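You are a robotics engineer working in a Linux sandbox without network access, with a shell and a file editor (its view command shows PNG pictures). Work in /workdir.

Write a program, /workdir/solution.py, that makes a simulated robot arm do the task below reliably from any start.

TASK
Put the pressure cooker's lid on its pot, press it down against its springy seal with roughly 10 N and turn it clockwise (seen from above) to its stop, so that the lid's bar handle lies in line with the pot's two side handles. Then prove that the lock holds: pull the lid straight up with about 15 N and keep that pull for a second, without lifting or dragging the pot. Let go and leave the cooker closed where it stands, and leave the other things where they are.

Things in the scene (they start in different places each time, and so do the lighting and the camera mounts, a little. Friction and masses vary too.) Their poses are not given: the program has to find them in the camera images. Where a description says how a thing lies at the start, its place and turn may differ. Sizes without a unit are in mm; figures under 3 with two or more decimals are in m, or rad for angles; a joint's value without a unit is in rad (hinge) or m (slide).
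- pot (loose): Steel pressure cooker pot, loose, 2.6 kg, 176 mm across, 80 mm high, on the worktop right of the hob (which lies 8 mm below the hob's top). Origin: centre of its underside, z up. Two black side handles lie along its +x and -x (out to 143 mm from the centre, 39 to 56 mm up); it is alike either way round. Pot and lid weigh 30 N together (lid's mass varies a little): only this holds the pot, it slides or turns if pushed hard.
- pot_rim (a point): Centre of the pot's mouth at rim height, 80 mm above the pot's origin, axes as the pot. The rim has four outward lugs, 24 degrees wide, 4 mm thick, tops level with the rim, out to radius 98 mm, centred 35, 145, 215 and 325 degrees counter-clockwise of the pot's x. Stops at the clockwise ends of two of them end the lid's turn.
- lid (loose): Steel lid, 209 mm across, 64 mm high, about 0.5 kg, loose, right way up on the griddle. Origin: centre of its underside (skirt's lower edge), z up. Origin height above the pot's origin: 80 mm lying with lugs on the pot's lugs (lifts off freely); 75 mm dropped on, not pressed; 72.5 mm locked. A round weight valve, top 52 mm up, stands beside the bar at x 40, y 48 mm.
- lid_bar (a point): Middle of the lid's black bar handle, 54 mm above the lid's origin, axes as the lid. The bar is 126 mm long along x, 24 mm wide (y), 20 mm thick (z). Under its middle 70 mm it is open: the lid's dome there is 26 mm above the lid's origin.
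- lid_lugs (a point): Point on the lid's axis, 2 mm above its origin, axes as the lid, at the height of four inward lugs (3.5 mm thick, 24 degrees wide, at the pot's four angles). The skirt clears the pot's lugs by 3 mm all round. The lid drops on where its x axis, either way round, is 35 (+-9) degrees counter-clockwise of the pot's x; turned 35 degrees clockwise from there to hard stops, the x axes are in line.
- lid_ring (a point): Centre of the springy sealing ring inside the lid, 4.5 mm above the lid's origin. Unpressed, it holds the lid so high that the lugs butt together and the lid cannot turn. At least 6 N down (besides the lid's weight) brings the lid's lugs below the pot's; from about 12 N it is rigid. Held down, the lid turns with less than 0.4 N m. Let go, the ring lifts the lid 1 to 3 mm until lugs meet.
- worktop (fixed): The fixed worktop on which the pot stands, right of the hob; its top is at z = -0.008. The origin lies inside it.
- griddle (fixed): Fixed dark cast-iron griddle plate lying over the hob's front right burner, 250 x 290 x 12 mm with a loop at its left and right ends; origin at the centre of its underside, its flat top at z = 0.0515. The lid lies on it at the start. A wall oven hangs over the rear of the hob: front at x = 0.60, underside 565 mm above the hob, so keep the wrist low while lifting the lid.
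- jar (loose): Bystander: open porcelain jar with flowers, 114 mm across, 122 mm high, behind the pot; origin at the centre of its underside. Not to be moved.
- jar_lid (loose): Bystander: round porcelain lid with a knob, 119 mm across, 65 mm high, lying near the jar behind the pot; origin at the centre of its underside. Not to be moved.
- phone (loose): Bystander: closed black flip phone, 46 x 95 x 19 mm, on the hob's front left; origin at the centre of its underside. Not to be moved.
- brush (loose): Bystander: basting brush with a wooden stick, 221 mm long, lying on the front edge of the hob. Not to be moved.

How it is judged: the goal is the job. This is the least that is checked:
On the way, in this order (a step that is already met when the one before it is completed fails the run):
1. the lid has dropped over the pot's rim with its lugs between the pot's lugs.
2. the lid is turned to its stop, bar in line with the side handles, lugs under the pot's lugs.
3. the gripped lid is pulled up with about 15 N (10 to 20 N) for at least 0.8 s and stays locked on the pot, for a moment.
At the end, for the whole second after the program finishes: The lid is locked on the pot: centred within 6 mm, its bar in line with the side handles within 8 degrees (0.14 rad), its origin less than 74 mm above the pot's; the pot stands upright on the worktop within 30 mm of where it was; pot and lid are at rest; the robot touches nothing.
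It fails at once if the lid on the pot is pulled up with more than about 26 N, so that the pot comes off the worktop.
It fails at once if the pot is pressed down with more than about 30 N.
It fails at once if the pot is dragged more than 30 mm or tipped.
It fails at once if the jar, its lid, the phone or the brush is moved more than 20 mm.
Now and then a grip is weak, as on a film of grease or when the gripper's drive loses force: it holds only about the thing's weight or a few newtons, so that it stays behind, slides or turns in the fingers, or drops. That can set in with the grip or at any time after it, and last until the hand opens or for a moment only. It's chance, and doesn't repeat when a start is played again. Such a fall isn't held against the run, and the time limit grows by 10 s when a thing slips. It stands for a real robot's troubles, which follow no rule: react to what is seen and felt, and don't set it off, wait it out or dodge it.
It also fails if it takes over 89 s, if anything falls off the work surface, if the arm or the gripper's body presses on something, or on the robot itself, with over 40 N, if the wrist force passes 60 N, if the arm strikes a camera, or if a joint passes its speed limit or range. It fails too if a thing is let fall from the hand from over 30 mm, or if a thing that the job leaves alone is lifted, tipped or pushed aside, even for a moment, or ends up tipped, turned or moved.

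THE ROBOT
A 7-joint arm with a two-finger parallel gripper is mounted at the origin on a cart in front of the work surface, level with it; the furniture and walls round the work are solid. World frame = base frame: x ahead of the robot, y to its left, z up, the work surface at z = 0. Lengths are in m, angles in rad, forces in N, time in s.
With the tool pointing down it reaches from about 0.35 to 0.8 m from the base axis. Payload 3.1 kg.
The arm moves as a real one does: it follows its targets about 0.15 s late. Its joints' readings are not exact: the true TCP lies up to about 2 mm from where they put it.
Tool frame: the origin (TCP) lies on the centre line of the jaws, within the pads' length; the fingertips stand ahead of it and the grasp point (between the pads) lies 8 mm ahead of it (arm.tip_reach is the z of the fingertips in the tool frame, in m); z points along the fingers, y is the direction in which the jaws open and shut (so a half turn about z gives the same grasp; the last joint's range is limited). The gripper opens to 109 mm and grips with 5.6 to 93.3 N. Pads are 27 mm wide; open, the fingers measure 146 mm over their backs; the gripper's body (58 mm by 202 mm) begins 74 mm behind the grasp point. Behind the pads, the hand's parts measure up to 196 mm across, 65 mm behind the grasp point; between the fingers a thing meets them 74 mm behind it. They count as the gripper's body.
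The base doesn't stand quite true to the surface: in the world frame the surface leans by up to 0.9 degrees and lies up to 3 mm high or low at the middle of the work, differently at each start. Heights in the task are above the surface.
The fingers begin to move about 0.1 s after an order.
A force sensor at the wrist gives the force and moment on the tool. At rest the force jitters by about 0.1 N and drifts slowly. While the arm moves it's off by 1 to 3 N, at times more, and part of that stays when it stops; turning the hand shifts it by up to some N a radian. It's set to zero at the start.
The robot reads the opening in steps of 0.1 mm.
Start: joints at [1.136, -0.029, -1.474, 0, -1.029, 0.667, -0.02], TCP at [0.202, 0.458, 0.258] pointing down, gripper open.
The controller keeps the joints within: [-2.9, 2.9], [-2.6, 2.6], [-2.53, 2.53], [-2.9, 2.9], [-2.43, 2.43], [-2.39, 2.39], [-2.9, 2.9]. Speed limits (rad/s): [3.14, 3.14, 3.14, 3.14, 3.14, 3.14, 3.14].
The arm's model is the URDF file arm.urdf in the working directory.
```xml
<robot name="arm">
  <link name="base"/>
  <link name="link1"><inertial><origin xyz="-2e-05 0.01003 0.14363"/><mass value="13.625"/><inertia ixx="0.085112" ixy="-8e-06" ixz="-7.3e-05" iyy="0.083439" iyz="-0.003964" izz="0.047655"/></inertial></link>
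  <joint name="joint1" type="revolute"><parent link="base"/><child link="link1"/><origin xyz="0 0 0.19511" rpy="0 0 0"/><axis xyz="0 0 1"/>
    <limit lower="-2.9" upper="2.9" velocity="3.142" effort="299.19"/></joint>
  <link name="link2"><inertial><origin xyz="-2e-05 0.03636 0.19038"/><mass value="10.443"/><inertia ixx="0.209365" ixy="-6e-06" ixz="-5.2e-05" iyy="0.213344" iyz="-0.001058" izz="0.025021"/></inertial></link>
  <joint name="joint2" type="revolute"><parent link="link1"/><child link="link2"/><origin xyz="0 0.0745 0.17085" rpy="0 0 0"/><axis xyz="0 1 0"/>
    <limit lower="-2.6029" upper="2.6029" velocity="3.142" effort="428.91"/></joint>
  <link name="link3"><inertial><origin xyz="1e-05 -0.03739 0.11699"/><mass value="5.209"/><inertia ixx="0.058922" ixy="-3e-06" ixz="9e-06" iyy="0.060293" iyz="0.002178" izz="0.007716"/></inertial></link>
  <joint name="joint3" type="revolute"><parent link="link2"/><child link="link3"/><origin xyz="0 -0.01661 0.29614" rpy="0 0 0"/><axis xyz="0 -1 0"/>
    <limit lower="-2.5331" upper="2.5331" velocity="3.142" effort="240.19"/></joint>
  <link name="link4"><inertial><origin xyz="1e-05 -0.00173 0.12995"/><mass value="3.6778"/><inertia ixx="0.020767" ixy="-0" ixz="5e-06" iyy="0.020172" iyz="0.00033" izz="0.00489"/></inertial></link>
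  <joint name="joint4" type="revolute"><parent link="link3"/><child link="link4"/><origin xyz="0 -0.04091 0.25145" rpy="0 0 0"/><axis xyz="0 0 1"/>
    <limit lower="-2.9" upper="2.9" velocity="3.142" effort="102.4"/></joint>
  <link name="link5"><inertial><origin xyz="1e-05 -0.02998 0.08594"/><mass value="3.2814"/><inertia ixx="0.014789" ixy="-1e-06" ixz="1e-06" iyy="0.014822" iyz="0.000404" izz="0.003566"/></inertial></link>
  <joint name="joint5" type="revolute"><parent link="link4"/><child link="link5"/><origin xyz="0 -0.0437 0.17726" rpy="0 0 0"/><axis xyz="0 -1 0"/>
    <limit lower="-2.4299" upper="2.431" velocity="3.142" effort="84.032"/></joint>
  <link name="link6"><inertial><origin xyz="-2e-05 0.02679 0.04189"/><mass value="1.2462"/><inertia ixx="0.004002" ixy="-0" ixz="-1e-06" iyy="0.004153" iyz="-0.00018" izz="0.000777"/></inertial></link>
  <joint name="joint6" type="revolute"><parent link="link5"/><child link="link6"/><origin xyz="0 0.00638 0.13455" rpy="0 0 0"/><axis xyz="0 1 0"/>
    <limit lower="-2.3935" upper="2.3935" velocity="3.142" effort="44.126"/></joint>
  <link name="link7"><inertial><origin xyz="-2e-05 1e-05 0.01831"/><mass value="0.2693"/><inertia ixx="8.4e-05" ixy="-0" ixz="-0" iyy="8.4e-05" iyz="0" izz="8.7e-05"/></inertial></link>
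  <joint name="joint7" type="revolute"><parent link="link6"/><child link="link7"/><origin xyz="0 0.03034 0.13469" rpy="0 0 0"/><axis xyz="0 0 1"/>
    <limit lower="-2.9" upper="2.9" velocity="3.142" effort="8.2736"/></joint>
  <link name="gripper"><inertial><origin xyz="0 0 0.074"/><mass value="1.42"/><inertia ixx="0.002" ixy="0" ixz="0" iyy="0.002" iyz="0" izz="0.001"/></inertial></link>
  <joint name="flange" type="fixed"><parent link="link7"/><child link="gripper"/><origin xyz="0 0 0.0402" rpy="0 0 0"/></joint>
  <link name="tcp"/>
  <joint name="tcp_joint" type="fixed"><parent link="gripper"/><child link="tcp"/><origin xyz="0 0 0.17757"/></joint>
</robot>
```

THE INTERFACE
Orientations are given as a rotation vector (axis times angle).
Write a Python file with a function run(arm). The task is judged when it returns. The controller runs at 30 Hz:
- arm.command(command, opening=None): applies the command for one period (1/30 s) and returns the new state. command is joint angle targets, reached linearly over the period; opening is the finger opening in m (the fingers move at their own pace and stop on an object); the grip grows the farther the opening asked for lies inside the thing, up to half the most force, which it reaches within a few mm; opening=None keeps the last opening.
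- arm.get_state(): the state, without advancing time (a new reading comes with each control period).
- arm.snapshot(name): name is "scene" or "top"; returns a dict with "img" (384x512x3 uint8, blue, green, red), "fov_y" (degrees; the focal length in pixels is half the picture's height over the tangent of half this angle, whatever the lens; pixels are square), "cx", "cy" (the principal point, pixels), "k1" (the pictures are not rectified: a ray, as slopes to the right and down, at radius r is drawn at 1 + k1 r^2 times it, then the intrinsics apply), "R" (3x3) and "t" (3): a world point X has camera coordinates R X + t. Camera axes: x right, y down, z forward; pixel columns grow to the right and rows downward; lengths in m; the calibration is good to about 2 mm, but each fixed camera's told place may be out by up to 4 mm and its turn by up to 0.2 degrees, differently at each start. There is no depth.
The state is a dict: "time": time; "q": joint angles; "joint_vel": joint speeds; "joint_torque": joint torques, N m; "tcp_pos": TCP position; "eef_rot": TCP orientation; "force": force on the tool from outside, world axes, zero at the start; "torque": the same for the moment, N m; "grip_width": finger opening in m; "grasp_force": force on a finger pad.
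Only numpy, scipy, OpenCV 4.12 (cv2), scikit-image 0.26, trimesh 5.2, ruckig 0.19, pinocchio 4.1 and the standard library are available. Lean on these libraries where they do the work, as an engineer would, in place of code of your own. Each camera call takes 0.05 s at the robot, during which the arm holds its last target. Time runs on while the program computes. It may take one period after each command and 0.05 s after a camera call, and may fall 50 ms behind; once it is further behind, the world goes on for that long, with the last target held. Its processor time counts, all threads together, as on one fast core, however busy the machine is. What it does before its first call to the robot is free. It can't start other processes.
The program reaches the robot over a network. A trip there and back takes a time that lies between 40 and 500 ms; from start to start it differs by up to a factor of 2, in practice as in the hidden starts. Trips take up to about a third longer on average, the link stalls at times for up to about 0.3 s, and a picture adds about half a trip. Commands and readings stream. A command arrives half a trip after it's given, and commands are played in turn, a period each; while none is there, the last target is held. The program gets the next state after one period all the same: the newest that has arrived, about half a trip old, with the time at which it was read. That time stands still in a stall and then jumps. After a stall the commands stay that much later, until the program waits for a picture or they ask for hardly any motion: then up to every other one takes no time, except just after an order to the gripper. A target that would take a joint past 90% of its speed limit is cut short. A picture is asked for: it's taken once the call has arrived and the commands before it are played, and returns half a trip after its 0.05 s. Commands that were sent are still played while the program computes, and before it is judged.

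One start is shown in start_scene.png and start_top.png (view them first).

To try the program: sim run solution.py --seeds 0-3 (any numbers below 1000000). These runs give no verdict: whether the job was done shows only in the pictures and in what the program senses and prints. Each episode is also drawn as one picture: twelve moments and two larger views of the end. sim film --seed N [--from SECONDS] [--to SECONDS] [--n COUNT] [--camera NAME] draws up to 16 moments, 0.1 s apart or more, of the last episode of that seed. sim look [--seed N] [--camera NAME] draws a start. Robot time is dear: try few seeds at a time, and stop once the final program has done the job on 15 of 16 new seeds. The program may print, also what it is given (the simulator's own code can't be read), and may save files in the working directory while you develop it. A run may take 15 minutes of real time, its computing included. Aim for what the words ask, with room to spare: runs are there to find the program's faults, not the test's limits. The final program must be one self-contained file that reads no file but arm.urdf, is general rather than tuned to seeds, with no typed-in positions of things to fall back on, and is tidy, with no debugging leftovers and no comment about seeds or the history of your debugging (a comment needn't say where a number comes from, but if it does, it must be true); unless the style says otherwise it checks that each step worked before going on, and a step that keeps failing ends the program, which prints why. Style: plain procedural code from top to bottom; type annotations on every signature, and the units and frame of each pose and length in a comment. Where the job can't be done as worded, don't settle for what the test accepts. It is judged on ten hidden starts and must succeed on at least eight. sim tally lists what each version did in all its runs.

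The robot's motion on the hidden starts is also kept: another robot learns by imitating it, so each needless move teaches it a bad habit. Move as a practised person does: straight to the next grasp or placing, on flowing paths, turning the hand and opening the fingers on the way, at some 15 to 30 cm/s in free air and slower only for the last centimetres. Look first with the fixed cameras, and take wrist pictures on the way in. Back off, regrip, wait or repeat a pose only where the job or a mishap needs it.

View /workdir/start_scene.png

View /workdir/start_top.png

```bash
cd /workdir; ls -la; sim --help; cat arm.urdf | head -50; nproc; python -V
```

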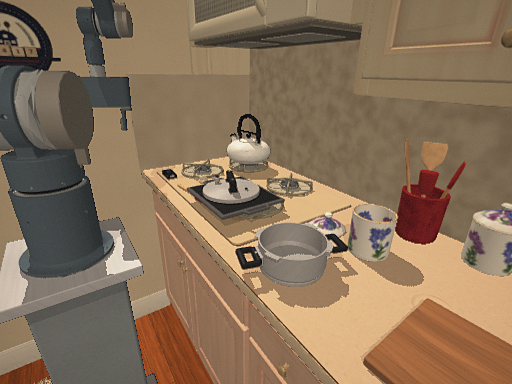

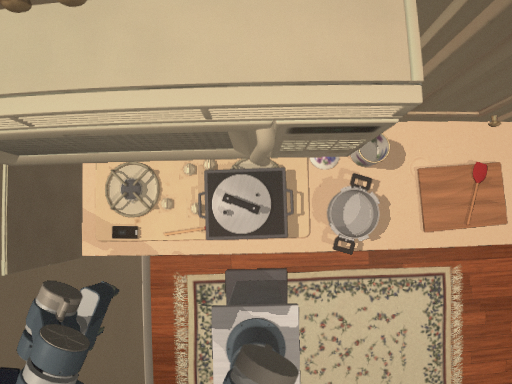

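```text
total 620
drwxr-xr-x  3 agent agent   4096 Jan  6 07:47 .
drwxr-xr-x 23 root  root    4096 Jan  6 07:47 ..
-rw-r--r--  1 agent agent   3497 Jan  1  1970 arm.urdf
drwxr-xr-x  2 agent agent   4096 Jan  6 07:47 pics
-rw-r--r--  1 agent agent 315805 Jan  1  1970 start_scene.png
-rw-r--r--  1 agent agent 298621 Jan  1  1970 start_top.png
usage: sim [-h] {run,look,film,tally} ...

positional arguments:
  {run,look,film,tally}

options:
  -h, --help            show this help message and exit
<robot name="arm">
  <link name="base"/>
  <link name="link1"><inertial><origin xyz="-2e-05 0.01003 0.14363"/><mass value="13.625"/><inertia ixx="0.085112" ixy="-8e-06" ixz="-7.3e-05" iyy="0.083439" iyz="-0.003964" izz="0.047655"/></inertial></link>
  <joint name="joint1" type="revolute"><parent link="base"/><child link="link1"/><origin xyz="0 0 0.19511" rpy="0 0 0"/><axis xyz="0 0 1"/>
    <limit lower="-2.9" upper="2.9" velocity="3.142" effort="299.19"/></joint>
  <link name="link2"><inertial><origin xyz="-2e-05 0.03636 0.19038"/><mass value="10.443"/><inertia ixx="0.209365" ixy="-6e-06" ixz="-5.2e-05" iyy="0.213344" iyz="-0.001058" izz="0.025021"/></inertial></link>
  <joint name="joint2" type="revolute"><parent link="link1"/><child link="link2"/><origin xyz="0 0.0745 0.17085" rpy="0 0 0"/><axis xyz="0 1 0"/>
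    <limit lower="-2.6029" upper="2.6029" velocity="3.142" effort="428.91"/></joint>
  <link name="link3"><inertial><origin xyz="1e-05 -0.03739 0.11699"/><mass value="5.209"/><inertia ixx="0.058922" ixy="-3e-06" ixz="9e-06" iyy="0.060293" iyz="0.002178" izz="0.007716"/></inertial></link>
  <joint name="joint3" type="revolute"><parent link="link2"/><child link="link3"/><origin xyz="0 -0.01661 0.29614" rpy="0 0 0"/><axis xyz="0 -1 0"/>
    <limit lower="-2.5331" upper="2.5331" velocity="3.142" effort="240.19"/></joint>
  <link name="link4"><inertial><origin xyz="1e-05 -0.00173 0.12995"/><mass value="3.6778"/><inertia ixx="0.020767" ixy="-0" ixz="5e-06" iyy="0.020172" iyz="0.00033" izz="0.00489"/></inertial></link>
  <joint name="joint4" type="revolute"><parent link="link3"/><child link="link4"/><origin xyz="0 -0.04091 0.25145" rpy="0 0 0"/><axis xyz="0 0 1"/>
    <limit lower="-2.9" upper="2.9" velocity="3.142" effort="102.4"/></joint>
  <link name="link5"><inertial><origin xyz="1e-05 -0.02998 0.08594"/><mass value="3.2814"/><inertia ixx="0.014789" ixy="-1e-06" ixz="1e-06" iyy="0.014822" iyz="0.000404" izz="0.003566"/></inertial></link>
  <joint name="joint5" type="revolute"><parent link="link4"/><child link="link5"/><origin xyz="0 -0.0437 0.17726" rpy="0 0 0"/><axis xyz="0 -1 0"/>
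    <limit lower="-2.4299" upper="2.431" velocity="3.142" effort="84.032"/></joint>
  <link name="link6"><inertial><origin xyz="-2e-05 0.02679 0.04189"/><mass value="1.2462"/><inertia ixx="0.004002" ixy="-0" ixz="-1e-06" iyy="0.004153" iyz="-0.00018" izz="0.000777"/></inertial></link>
  <joint name="joint6" type="revolute"><parent link="link5"/><child link="link6"/><origin xyz="0 0.00638 0.13455" rpy="0 0 0"/><axis xyz="0 1 0"/>
    <limit lower="-2.3935" upper="2.3935" velocity="3.142" effort="44.126"/></joint>
  <link name="link7"><inertial><origin xyz="-2e-05 1e-05 0.01831"/><mass value="0.2693"/><inertia ixx="8.4e-05" ixy="-0" ixz="-0" iyy="8.4e-05" iyz="0" izz="8.7e-05"/></inertial></link>
  <joint name="joint7" type="revolute"><parent link="link6"/><child link="link7"/><origin xyz="0 0.03034 0.13469" rpy="0 0 0"/><axis xyz="0 0 1"/>
    <limit lower="-2.9" upper="2.9" velocity="3.142" effort="8.2736"/></joint>
  <link name="gripper"><inertial><origin xyz="0 0 0.074"/><mass value="1.42"/><inertia ixx="0.002" ixy="0" ixz="0" iyy="0.002" iyz="0" izz="0.001"/></inertial></link>
  <joint name="flange" type="fixed"><parent link="link7"/><child link="gripper"/><origin xyz="0 0 0.0402" rpy="0 0 0"/></joint>
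  <link name="tcp"/>
  <joint name="tcp_joint" type="fixed"><parent link="gripper"/><child link="tcp"/><origin xyz="0 0 0.17757"/></joint>
</robot>4
Python 3.13.15
```

```bash
cd /workdir; for c in run look film tally; do sim $c --help; done; ls pics; sim tally
```

```text
usage: sim run [-h] [--seeds SEEDS] [--film] program

positional arguments:
  program

options:
  -h, --help     show this help message and exit
  --seeds SEEDS
  --film
usage: sim look [-h] [--seed SEED] [--camera CAMERA]

options:
  -h, --help       show this help message and exit
  --seed SEED
  --camera CAMERA
usage: sim film [-h] [--seed SEED] [--from START] [--to STOP] [--n N]
                [--camera CAMERA]

options:
  -h, --help       show this help message and exit
  --seed SEED
  --from START
  --to STOP
  --n N
  --camera CAMERA
usage: sim tally [-h] [program]

positional arguments:
  program

options:
  -h, --help  show this help message and exit
no runs yet
```

```bash
cd /workdir; mkdir -p data; cat > cap.py <<'E'
import pickle, glob, numpy as np
def run(arm):
    s=arm.get_state()
    d={n:arm.snapshot(n) for n in ("scene","top")}
    d2={n:arm.snapshot(n) for n in ("scene","top")}
    n=len(glob.glob('/workdir/data/c*.pkl'))
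    pickle.dump((d,d2,s),open(f'/workdir/data/c{n}.pkl','wb'))
    print(n,s,arm.tip_reach,[a for a in dir(arm) if a[0]!='_'], arm.get_state()['time'])
    for k in d: print({a:b for a,b in d[k].items() if a!='img'})
E
sim run cap.py --seeds 0-1; ls data pics
```

```text
seed 0: ran (2.23 s)
  peaks (forces smoothed over 0.04 s; joint_speed as a share of its limit): {'wrist_N': 0.04, 'joint_speed': 0.0}
  printed:
    1 {'time': 0.0, 'q': array([ 1.13600820e+00, -2.17106483e-02, -1.47457208e+00,  1.43538740e-03,
           -1.03174834e+00,  6.67253468e-01, -1.99972875e-02]), 'joint_vel': array([-0.00082357, -0.00057603, -0.00046286,  0.00052329,  0.00021694,
            0.00097231,  0.00034139]), 'joint_torque': array([-1.07760546e-01, -4.95831248e+01,  5.30074804e+01, -2.70711369e+00,
            3.78380141e+00, -8.55669881e-02,  1.07129477e-02]), 'tcp_pos': array([0.20003195, 0.45603048, 0.2534802 ]), 'eef_rot': array([ 1.71147112, -2.62317254,  0.00662413]), 'force': array([0., 0., 0.]), 'torque': array([-0.00385106, -0.00249101, -0.0057926 ]), 'grasp_force': 0.0, 'grip_width': 0.109384} 0.019 ['IKError', 'command', 'get_state', 'snapshot', 'tip_reach'] 0.8583
    {'fov_y': 67.96151143279093, 'cx': 255.58107380912452, 'cy': 193.26994268327047, 'k1': 0.0011308057820190243, 'R': array([[ 0.83504462, -0.54914194, -0.03381727],
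           [-0.22336173, -0.28219617, -0.93299242],
           [ 0.50280216,  0.78664379, -0.35830369]]), 't': array([-0.48882092,  0.1802287 ,  0.7672906 ])}
    {'fov_y': 53.39189157418495, 'cx': 258.39866826350556, 'cy': 191.0604812274759, 'k1': -0.1149947857106321, 'R': array([[ 0.00410356, -0.99997   , -0.00656971],
           [-0.99751234, -0.00363096, -0.07039853],
           [ 0.07037256,  0.00684225, -0.99749731]]), 't': array([-0.00597837,  0.5935112 ,  1.34122037])}
seed 1: ran (1.98 s)
  peaks (forces smoothed over 0.04 s; joint_speed as a share of its limit): {'wrist_N': 0.6, 'joint_speed': 0.0}
  printed:
    0 {'time': 0.0, 'q': array([ 1.13610600e+00, -2.20498775e-02, -1.48633179e+00,  1.45114733e-03,
           -1.03160115e+00,  6.67166646e-01, -2.00002702e-02]), 'joint_vel': array([-0.00041957, -0.00550453,  0.00761343,  0.00016585,  0.00415454,
           -0.00018589,  0.00046531]), 'joint_torque': array([-6.26790054e-01, -4.83413542e+01,  4.94267967e+01, -2.77791668e+00,
            3.73146954e+00, -6.23583922e-02,  1.05186276e-02]), 'tcp_pos': array([0.19800107, 0.45178952, 0.24775561]), 'eef_rot': array([ 1.70638645, -2.61510976,  0.01583167]), 'force': array([0., 0., 0.]), 'torque': array([ 0.0057162 , -0.0130784 ,  0.00386938]), 'grasp_force': 0.0, 'grip_width': 0.109384} 0.019 ['IKError', 'command', 'get_state', 'snapshot', 'tip_reach'] 0.6417
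    {'fov_y': 67.96151143279093, 'cx': 255.58107380912452, 'cy': 193.26994268327047, 'k1': 0.0011308057820190243, 'R': array([[ 0.83344233, -0.55246199, -0.01263421],
           [-0.21672639, -0.30575055, -0.92711718],
           [ 0.50833409,  0.77543687, -0.37455855]]), 't': array([-0.50547776,  0.18315208,  0.74299969])}
    {'fov_y': 53.39189157418495, 'cx': 258.39866826350556, 'cy': 191.0604812274759, 'k1': -0.1149947857106321, 'R': array([[-0.01927968, -0.9997815 ,  0.00807796],
           [-0.99925374,  0.01899778, -0.03363097],
           [ 0.03347016, -0.00872033, -0.99940167]]), 't': array([-0.0129403 ,  0.56270539,  1.35645866])}
2 run
data:
c0.pkl
c1.pkl

pics:
```

```bash
cd /workdir; mv data/c1.pkl data/s0.pkl; mv data/c0.pkl data/s1.pkl; cat > cap.py <<'E'
import pickle, numpy as np
def run(arm):
    s=arm.get_state()
    d={n:arm.snapshot(n) for n in ("scene","top")}
    n='%d'%int(abs(d['top']['t'][1])*1e7)
    pickle.dump((d,None,s),open(f'/workdir/data/c{n}.pkl','wb'))
    print(n,s['q'].round(4),arm.get_state()['time'])
E
sim run cap.py --seeds 2-9 | tee o.txt; python - <<'E'
import re,os
t=open('/workdir/o.txt').read()
for s,n in re.findall(r'seed (\d+):.*?printed:\s+(\d+)',t,re.S): os.rename(f'/workdir/data/c{n}.pkl',f'/workdir/data/s{s}.pkl')
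E
ls data pics
```

```text
seed 2: ran (1.82 s)
  peaks (forces smoothed over 0.04 s; joint_speed as a share of its limit): {'wrist_N': 0.09, 'joint_speed': 0.0}
  printed:
    5769826 [ 1.1360e+00 -2.1700e-02 -1.4746e+00  1.4000e-03 -1.0318e+00  6.6720e-01
     -2.0000e-02] 0.4583
seed 3: ran (1.67 s)
  peaks (forces smoothed over 0.04 s; joint_speed as a share of its limit): {'wrist_N': 0.68, 'joint_speed': 0.0}
  printed:
    5733674 [ 1.1359e+00 -2.1900e-02 -1.4863e+00  1.3000e-03 -1.0316e+00  6.6710e-01
     -2.0000e-02] 0.3167
seed 4: ran (1.69 s)
  peaks (forces smoothed over 0.04 s; joint_speed as a share of its limit): {'wrist_N': 0.66, 'joint_speed': 0.0}
  printed:
    6007818 [ 1.1361e+00 -2.2100e-02 -1.4863e+00  1.4000e-03 -1.0316e+00  6.6720e-01
     -2.0000e-02] 0.35
seed 5: ran (1.83 s)
  peaks (forces smoothed over 0.04 s; joint_speed as a share of its limit): {'wrist_N': 0.05, 'joint_speed': 0.0}
  printed:
    5835876 [ 1.1360e+00 -2.1700e-02 -1.4746e+00  1.4000e-03 -1.0317e+00  6.6720e-01
     -2.0000e-02] 0.4917
seed 6: ran (1.66 s)
  peaks (forces smoothed over 0.04 s; joint_speed as a share of its limit): {'wrist_N': 0.64, 'joint_speed': 0.0}
  printed:
    5730108 [ 1.1361e+00 -2.2000e-02 -1.4863e+00  1.4000e-03 -1.0317e+00  6.6710e-01
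     -2.0000e-02] 0.3167
seed 7: ran (1.72 s)
  peaks (forces smoothed over 0.04 s; joint_speed as a share of its limit): {'wrist_N': 0.06, 'joint_speed': 0.0}
  printed:
    5703569 [ 1.1360e+00 -2.1600e-02 -1.4746e+00  1.4000e-03 -1.0318e+00  6.6720e-01
     -2.0000e-02] 0.3667
seed 8: ran (1.75 s)
  peaks (forces smoothed over 0.04 s; joint_speed as a share of its limit): {'wrist_N': 0.07, 'joint_speed': 0.0}
  printed:
    5872651 [ 1.1360e+00 -2.1800e-02 -1.4746e+00  1.4000e-03 -1.0318e+00  6.6730e-01
     -2.0000e-02] 0.4083
seed 9: ran (1.62 s)
  peaks (forces smoothed over 0.04 s; joint_speed as a share of its limit): {'wrist_N': 0.06, 'joint_speed': 0.0}
  printed:
    5836663 [ 1.1361 -0.0219 -1.4746  0.0015 -1.0319  0.6673 -0.02  ] 0.2917
8 run
data:
s0.pkl
s1.pkl
s2.pkl
s3.pkl
s4.pkl
s5.pkl
s6.pkl
s7.pkl
s8.pkl
s9.pkl

pics:
```

```bash
cd /workdir; cat > v.py <<'E'
import pickle,cv2,numpy as np
T=[];S=[]
for i in range(10):
    d=pickle.load(open(f'data/s{i}.pkl','rb'))[0]
    T.append(cv2.resize(d['top']['img'][130:280,180:420],None,fx=3,fy=3,interpolation=cv2.INTER_CUBIC))
    S.append(cv2.resize(d['scene']['img'][150:310,160:400],None,fx=3,fy=3,interpolation=cv2.INTER_CUBIC))
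    for k in d: print(k,(-d[k]['R'].T@d[k]['t']).round(3),end=' ')
    print()
cv2.imwrite('t.png',np.vstack([np.hstack(T[i:i+2]) for i in range(0,8,2)]))
cv2.imwrite('s.png',np.vstack([np.hstack(S[i:i+2]) for i in range(0,8,2)]))
E
python v.py
```

View /workdir/t.png

View /workdir/s.png

```text
scene [ 0.063 -0.821  0.427] top [ 0.498 -0.013  1.38 ] 
scene [ 0.083 -0.799  0.442] top [ 0.517 -0.012  1.375] 
scene [ 0.057 -0.824  0.431] top [ 0.48  -0.034  1.4  ] 
scene [ 0.061 -0.81   0.432] top [ 0.479 -0.026  1.392] 
scene [ 0.078 -0.796  0.464] top [ 0.513 -0.011  1.375] 
scene [ 0.069 -0.797  0.422] top [ 0.476 -0.032  1.4  ] 
scene [ 0.085 -0.793  0.462] top [ 0.499 -0.037  1.404] 
scene [ 0.046 -0.818  0.417] top [ 0.492 -0.02   1.371] 
scene [ 0.049 -0.799  0.455] top [ 0.481 -0.005  1.391] 
scene [ 0.065 -0.784  0.441] top [ 0.486 -0.012  1.397]
```

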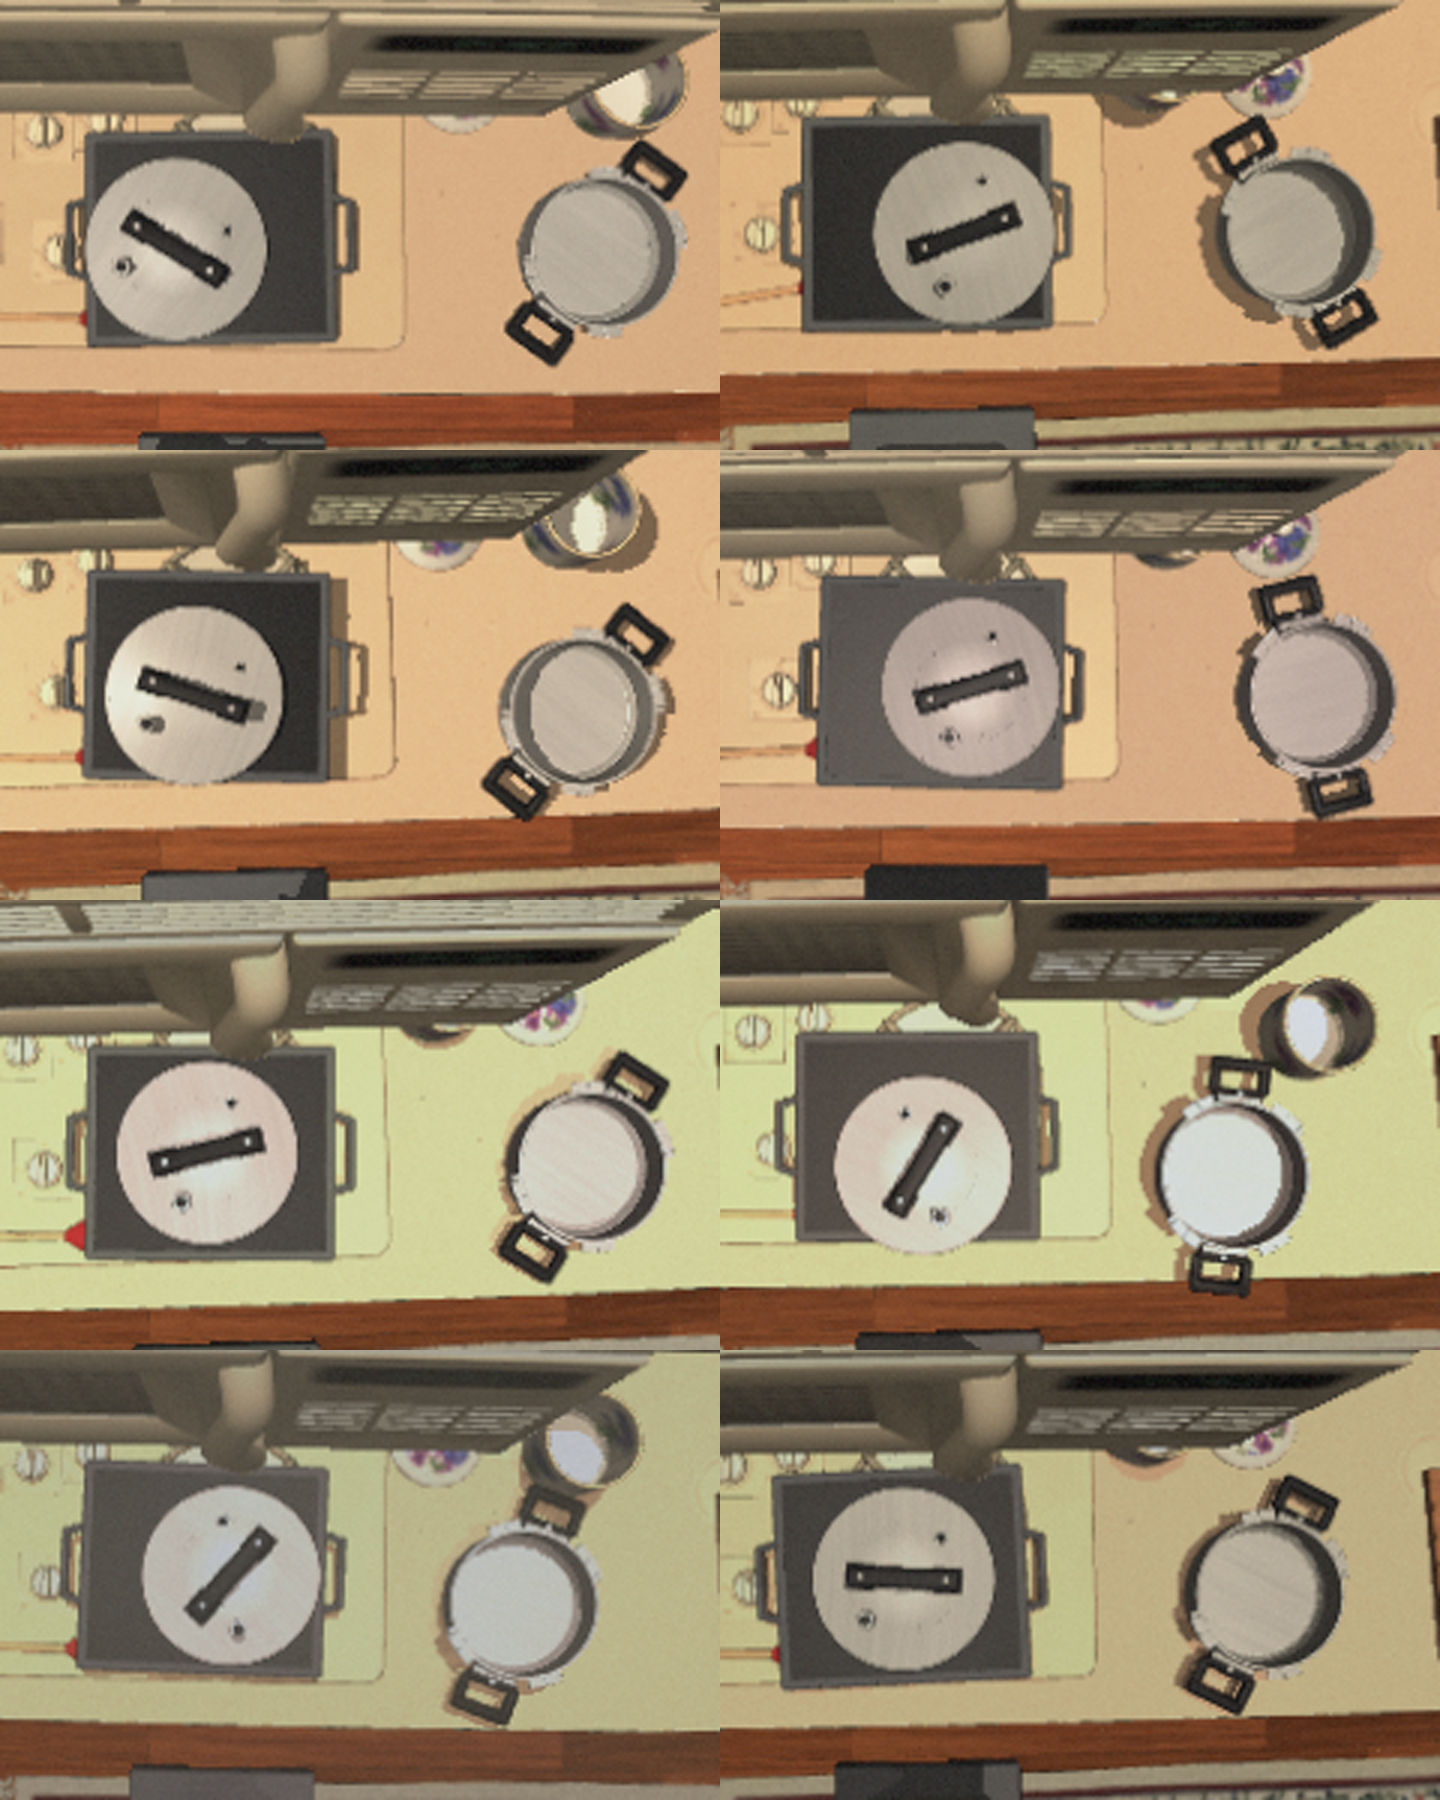

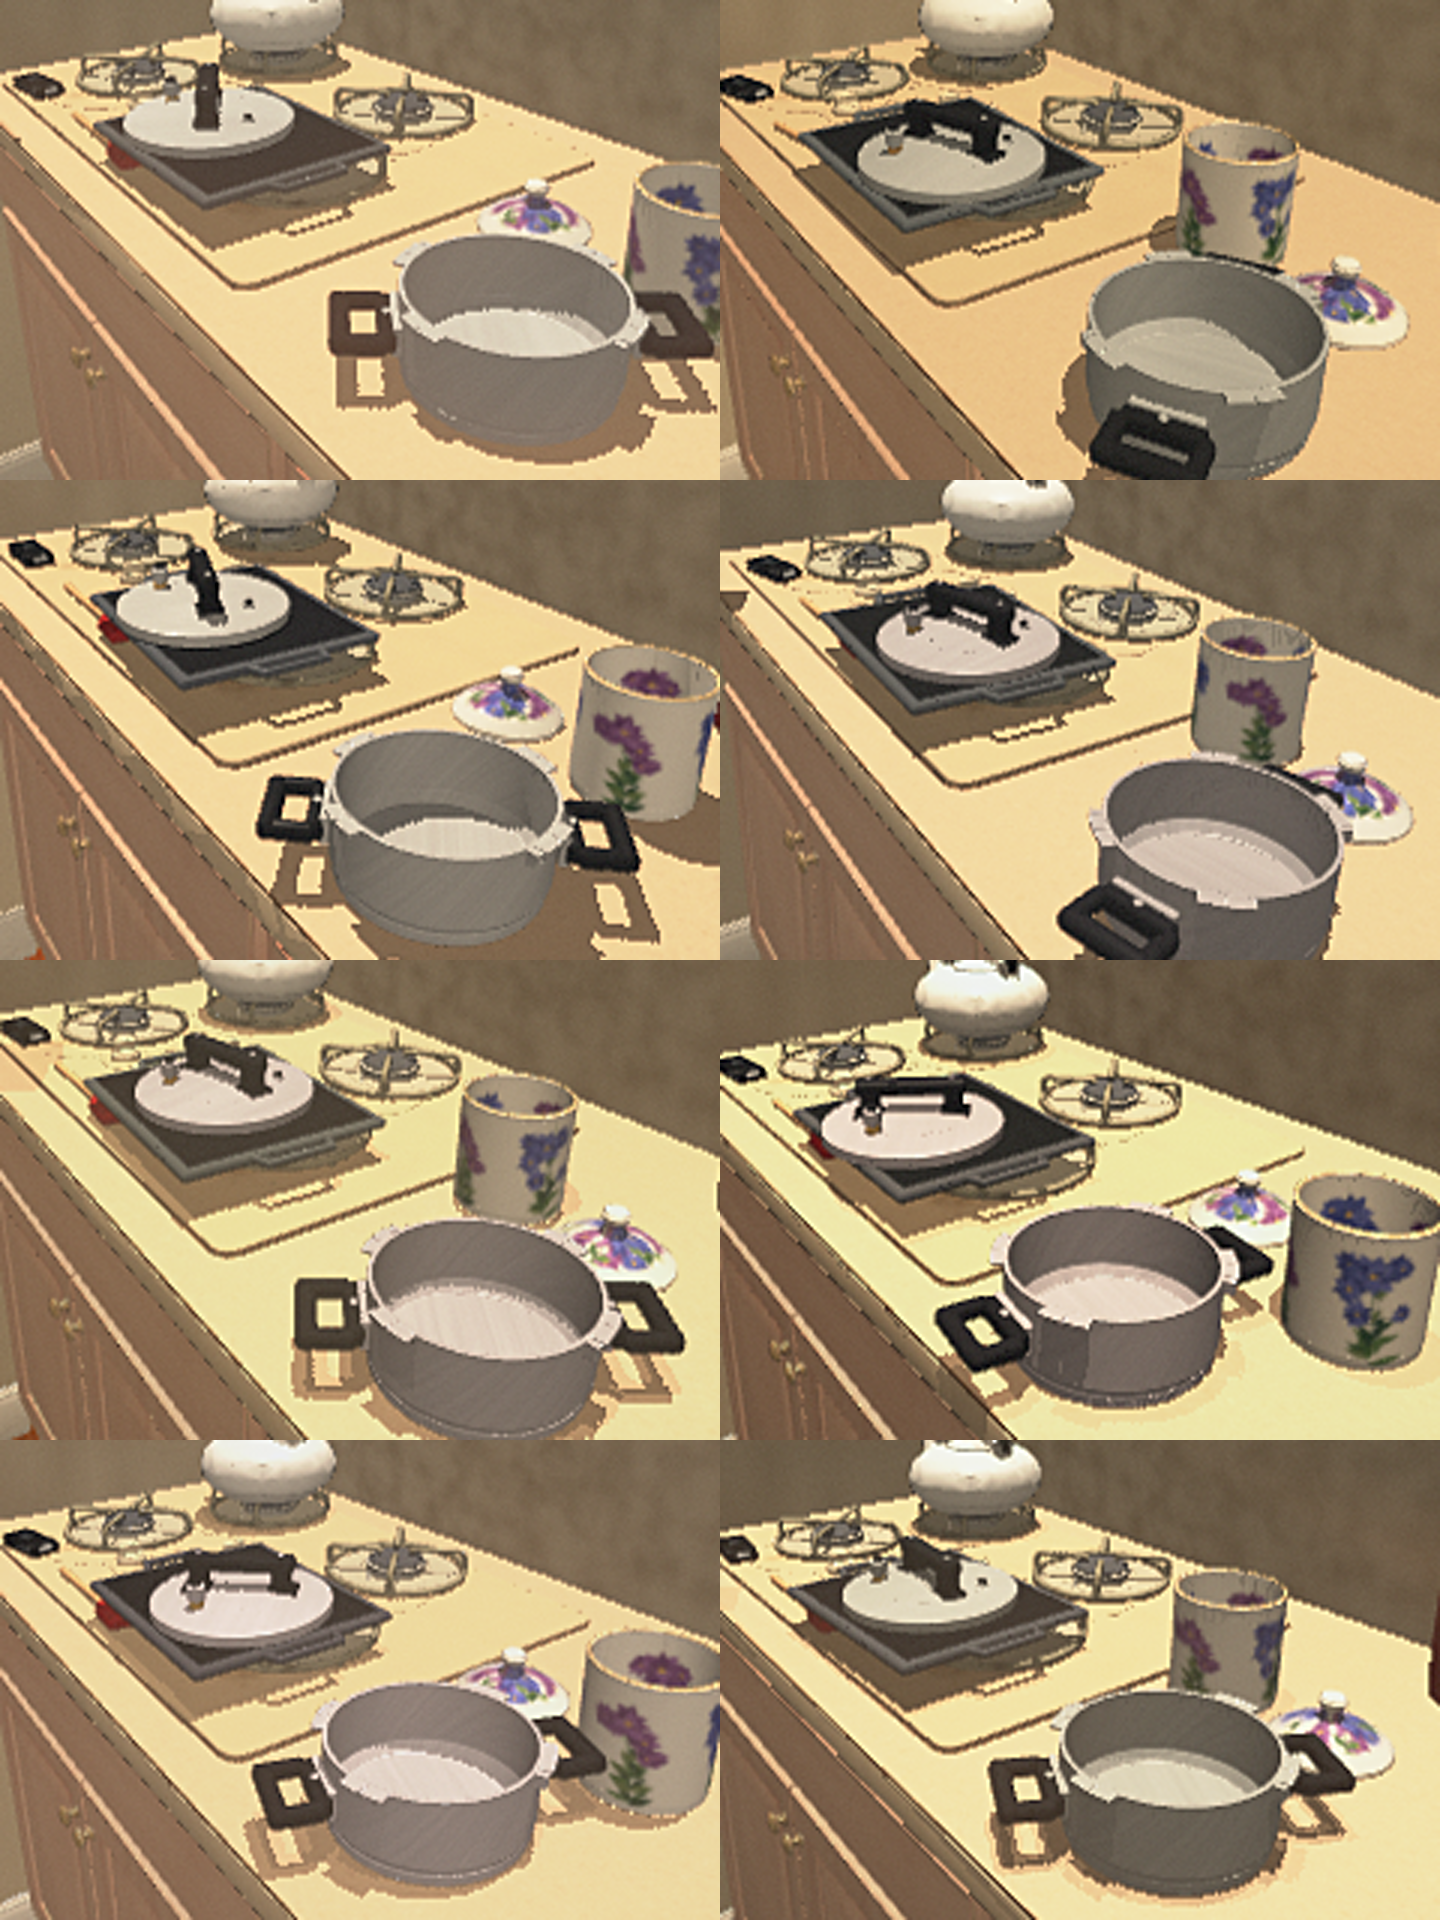

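```bash
cd /workdir; cat > v2.py <<'E'
import pickle,cv2,numpy as np
def proj(c,X):
    P=X@c['R'].T+c['t']; u=P[...,:2]/P[...,2:]; u=u*(1+c['k1']*(u**2).sum(-1,keepdims=True))
    f=192/np.tan(np.radians(c['fov_y'])/2); return u*f+[c['cx'],c['cy']]
def crop(c,X,w,h,s):
    u,v=proj(c,np.array(X)).astype(int); return cv2.resize(c['img'][v-h//2:v+h//2,u-w//2:u+w//2],None,fx=s,fy=s,interpolation=cv2.INTER_NEAREST)
if __name__=='__main__':
  R=[]
  for i in (2,5):
    d=pickle.load(open(f'data/s{i}.pkl','rb'))[0]
    R.append(np.hstack([crop(d['top'],[.44,-.35,.04],100,100,7),crop(d['scene'],[.44,-.35,.04],140,100,7)]))
  d=pickle.load(open(f'data/s5.pkl','rb'))[0]
  R.append(np.hstack([crop(d['top'],[.46,.03,.07],70,70,10),crop(d['scene'],[.46,.03,.07],70,50,14)]))
  cv2.imwrite('t.png',np.vstack(R))
E
python v2.py
```

View /workdir/t.png

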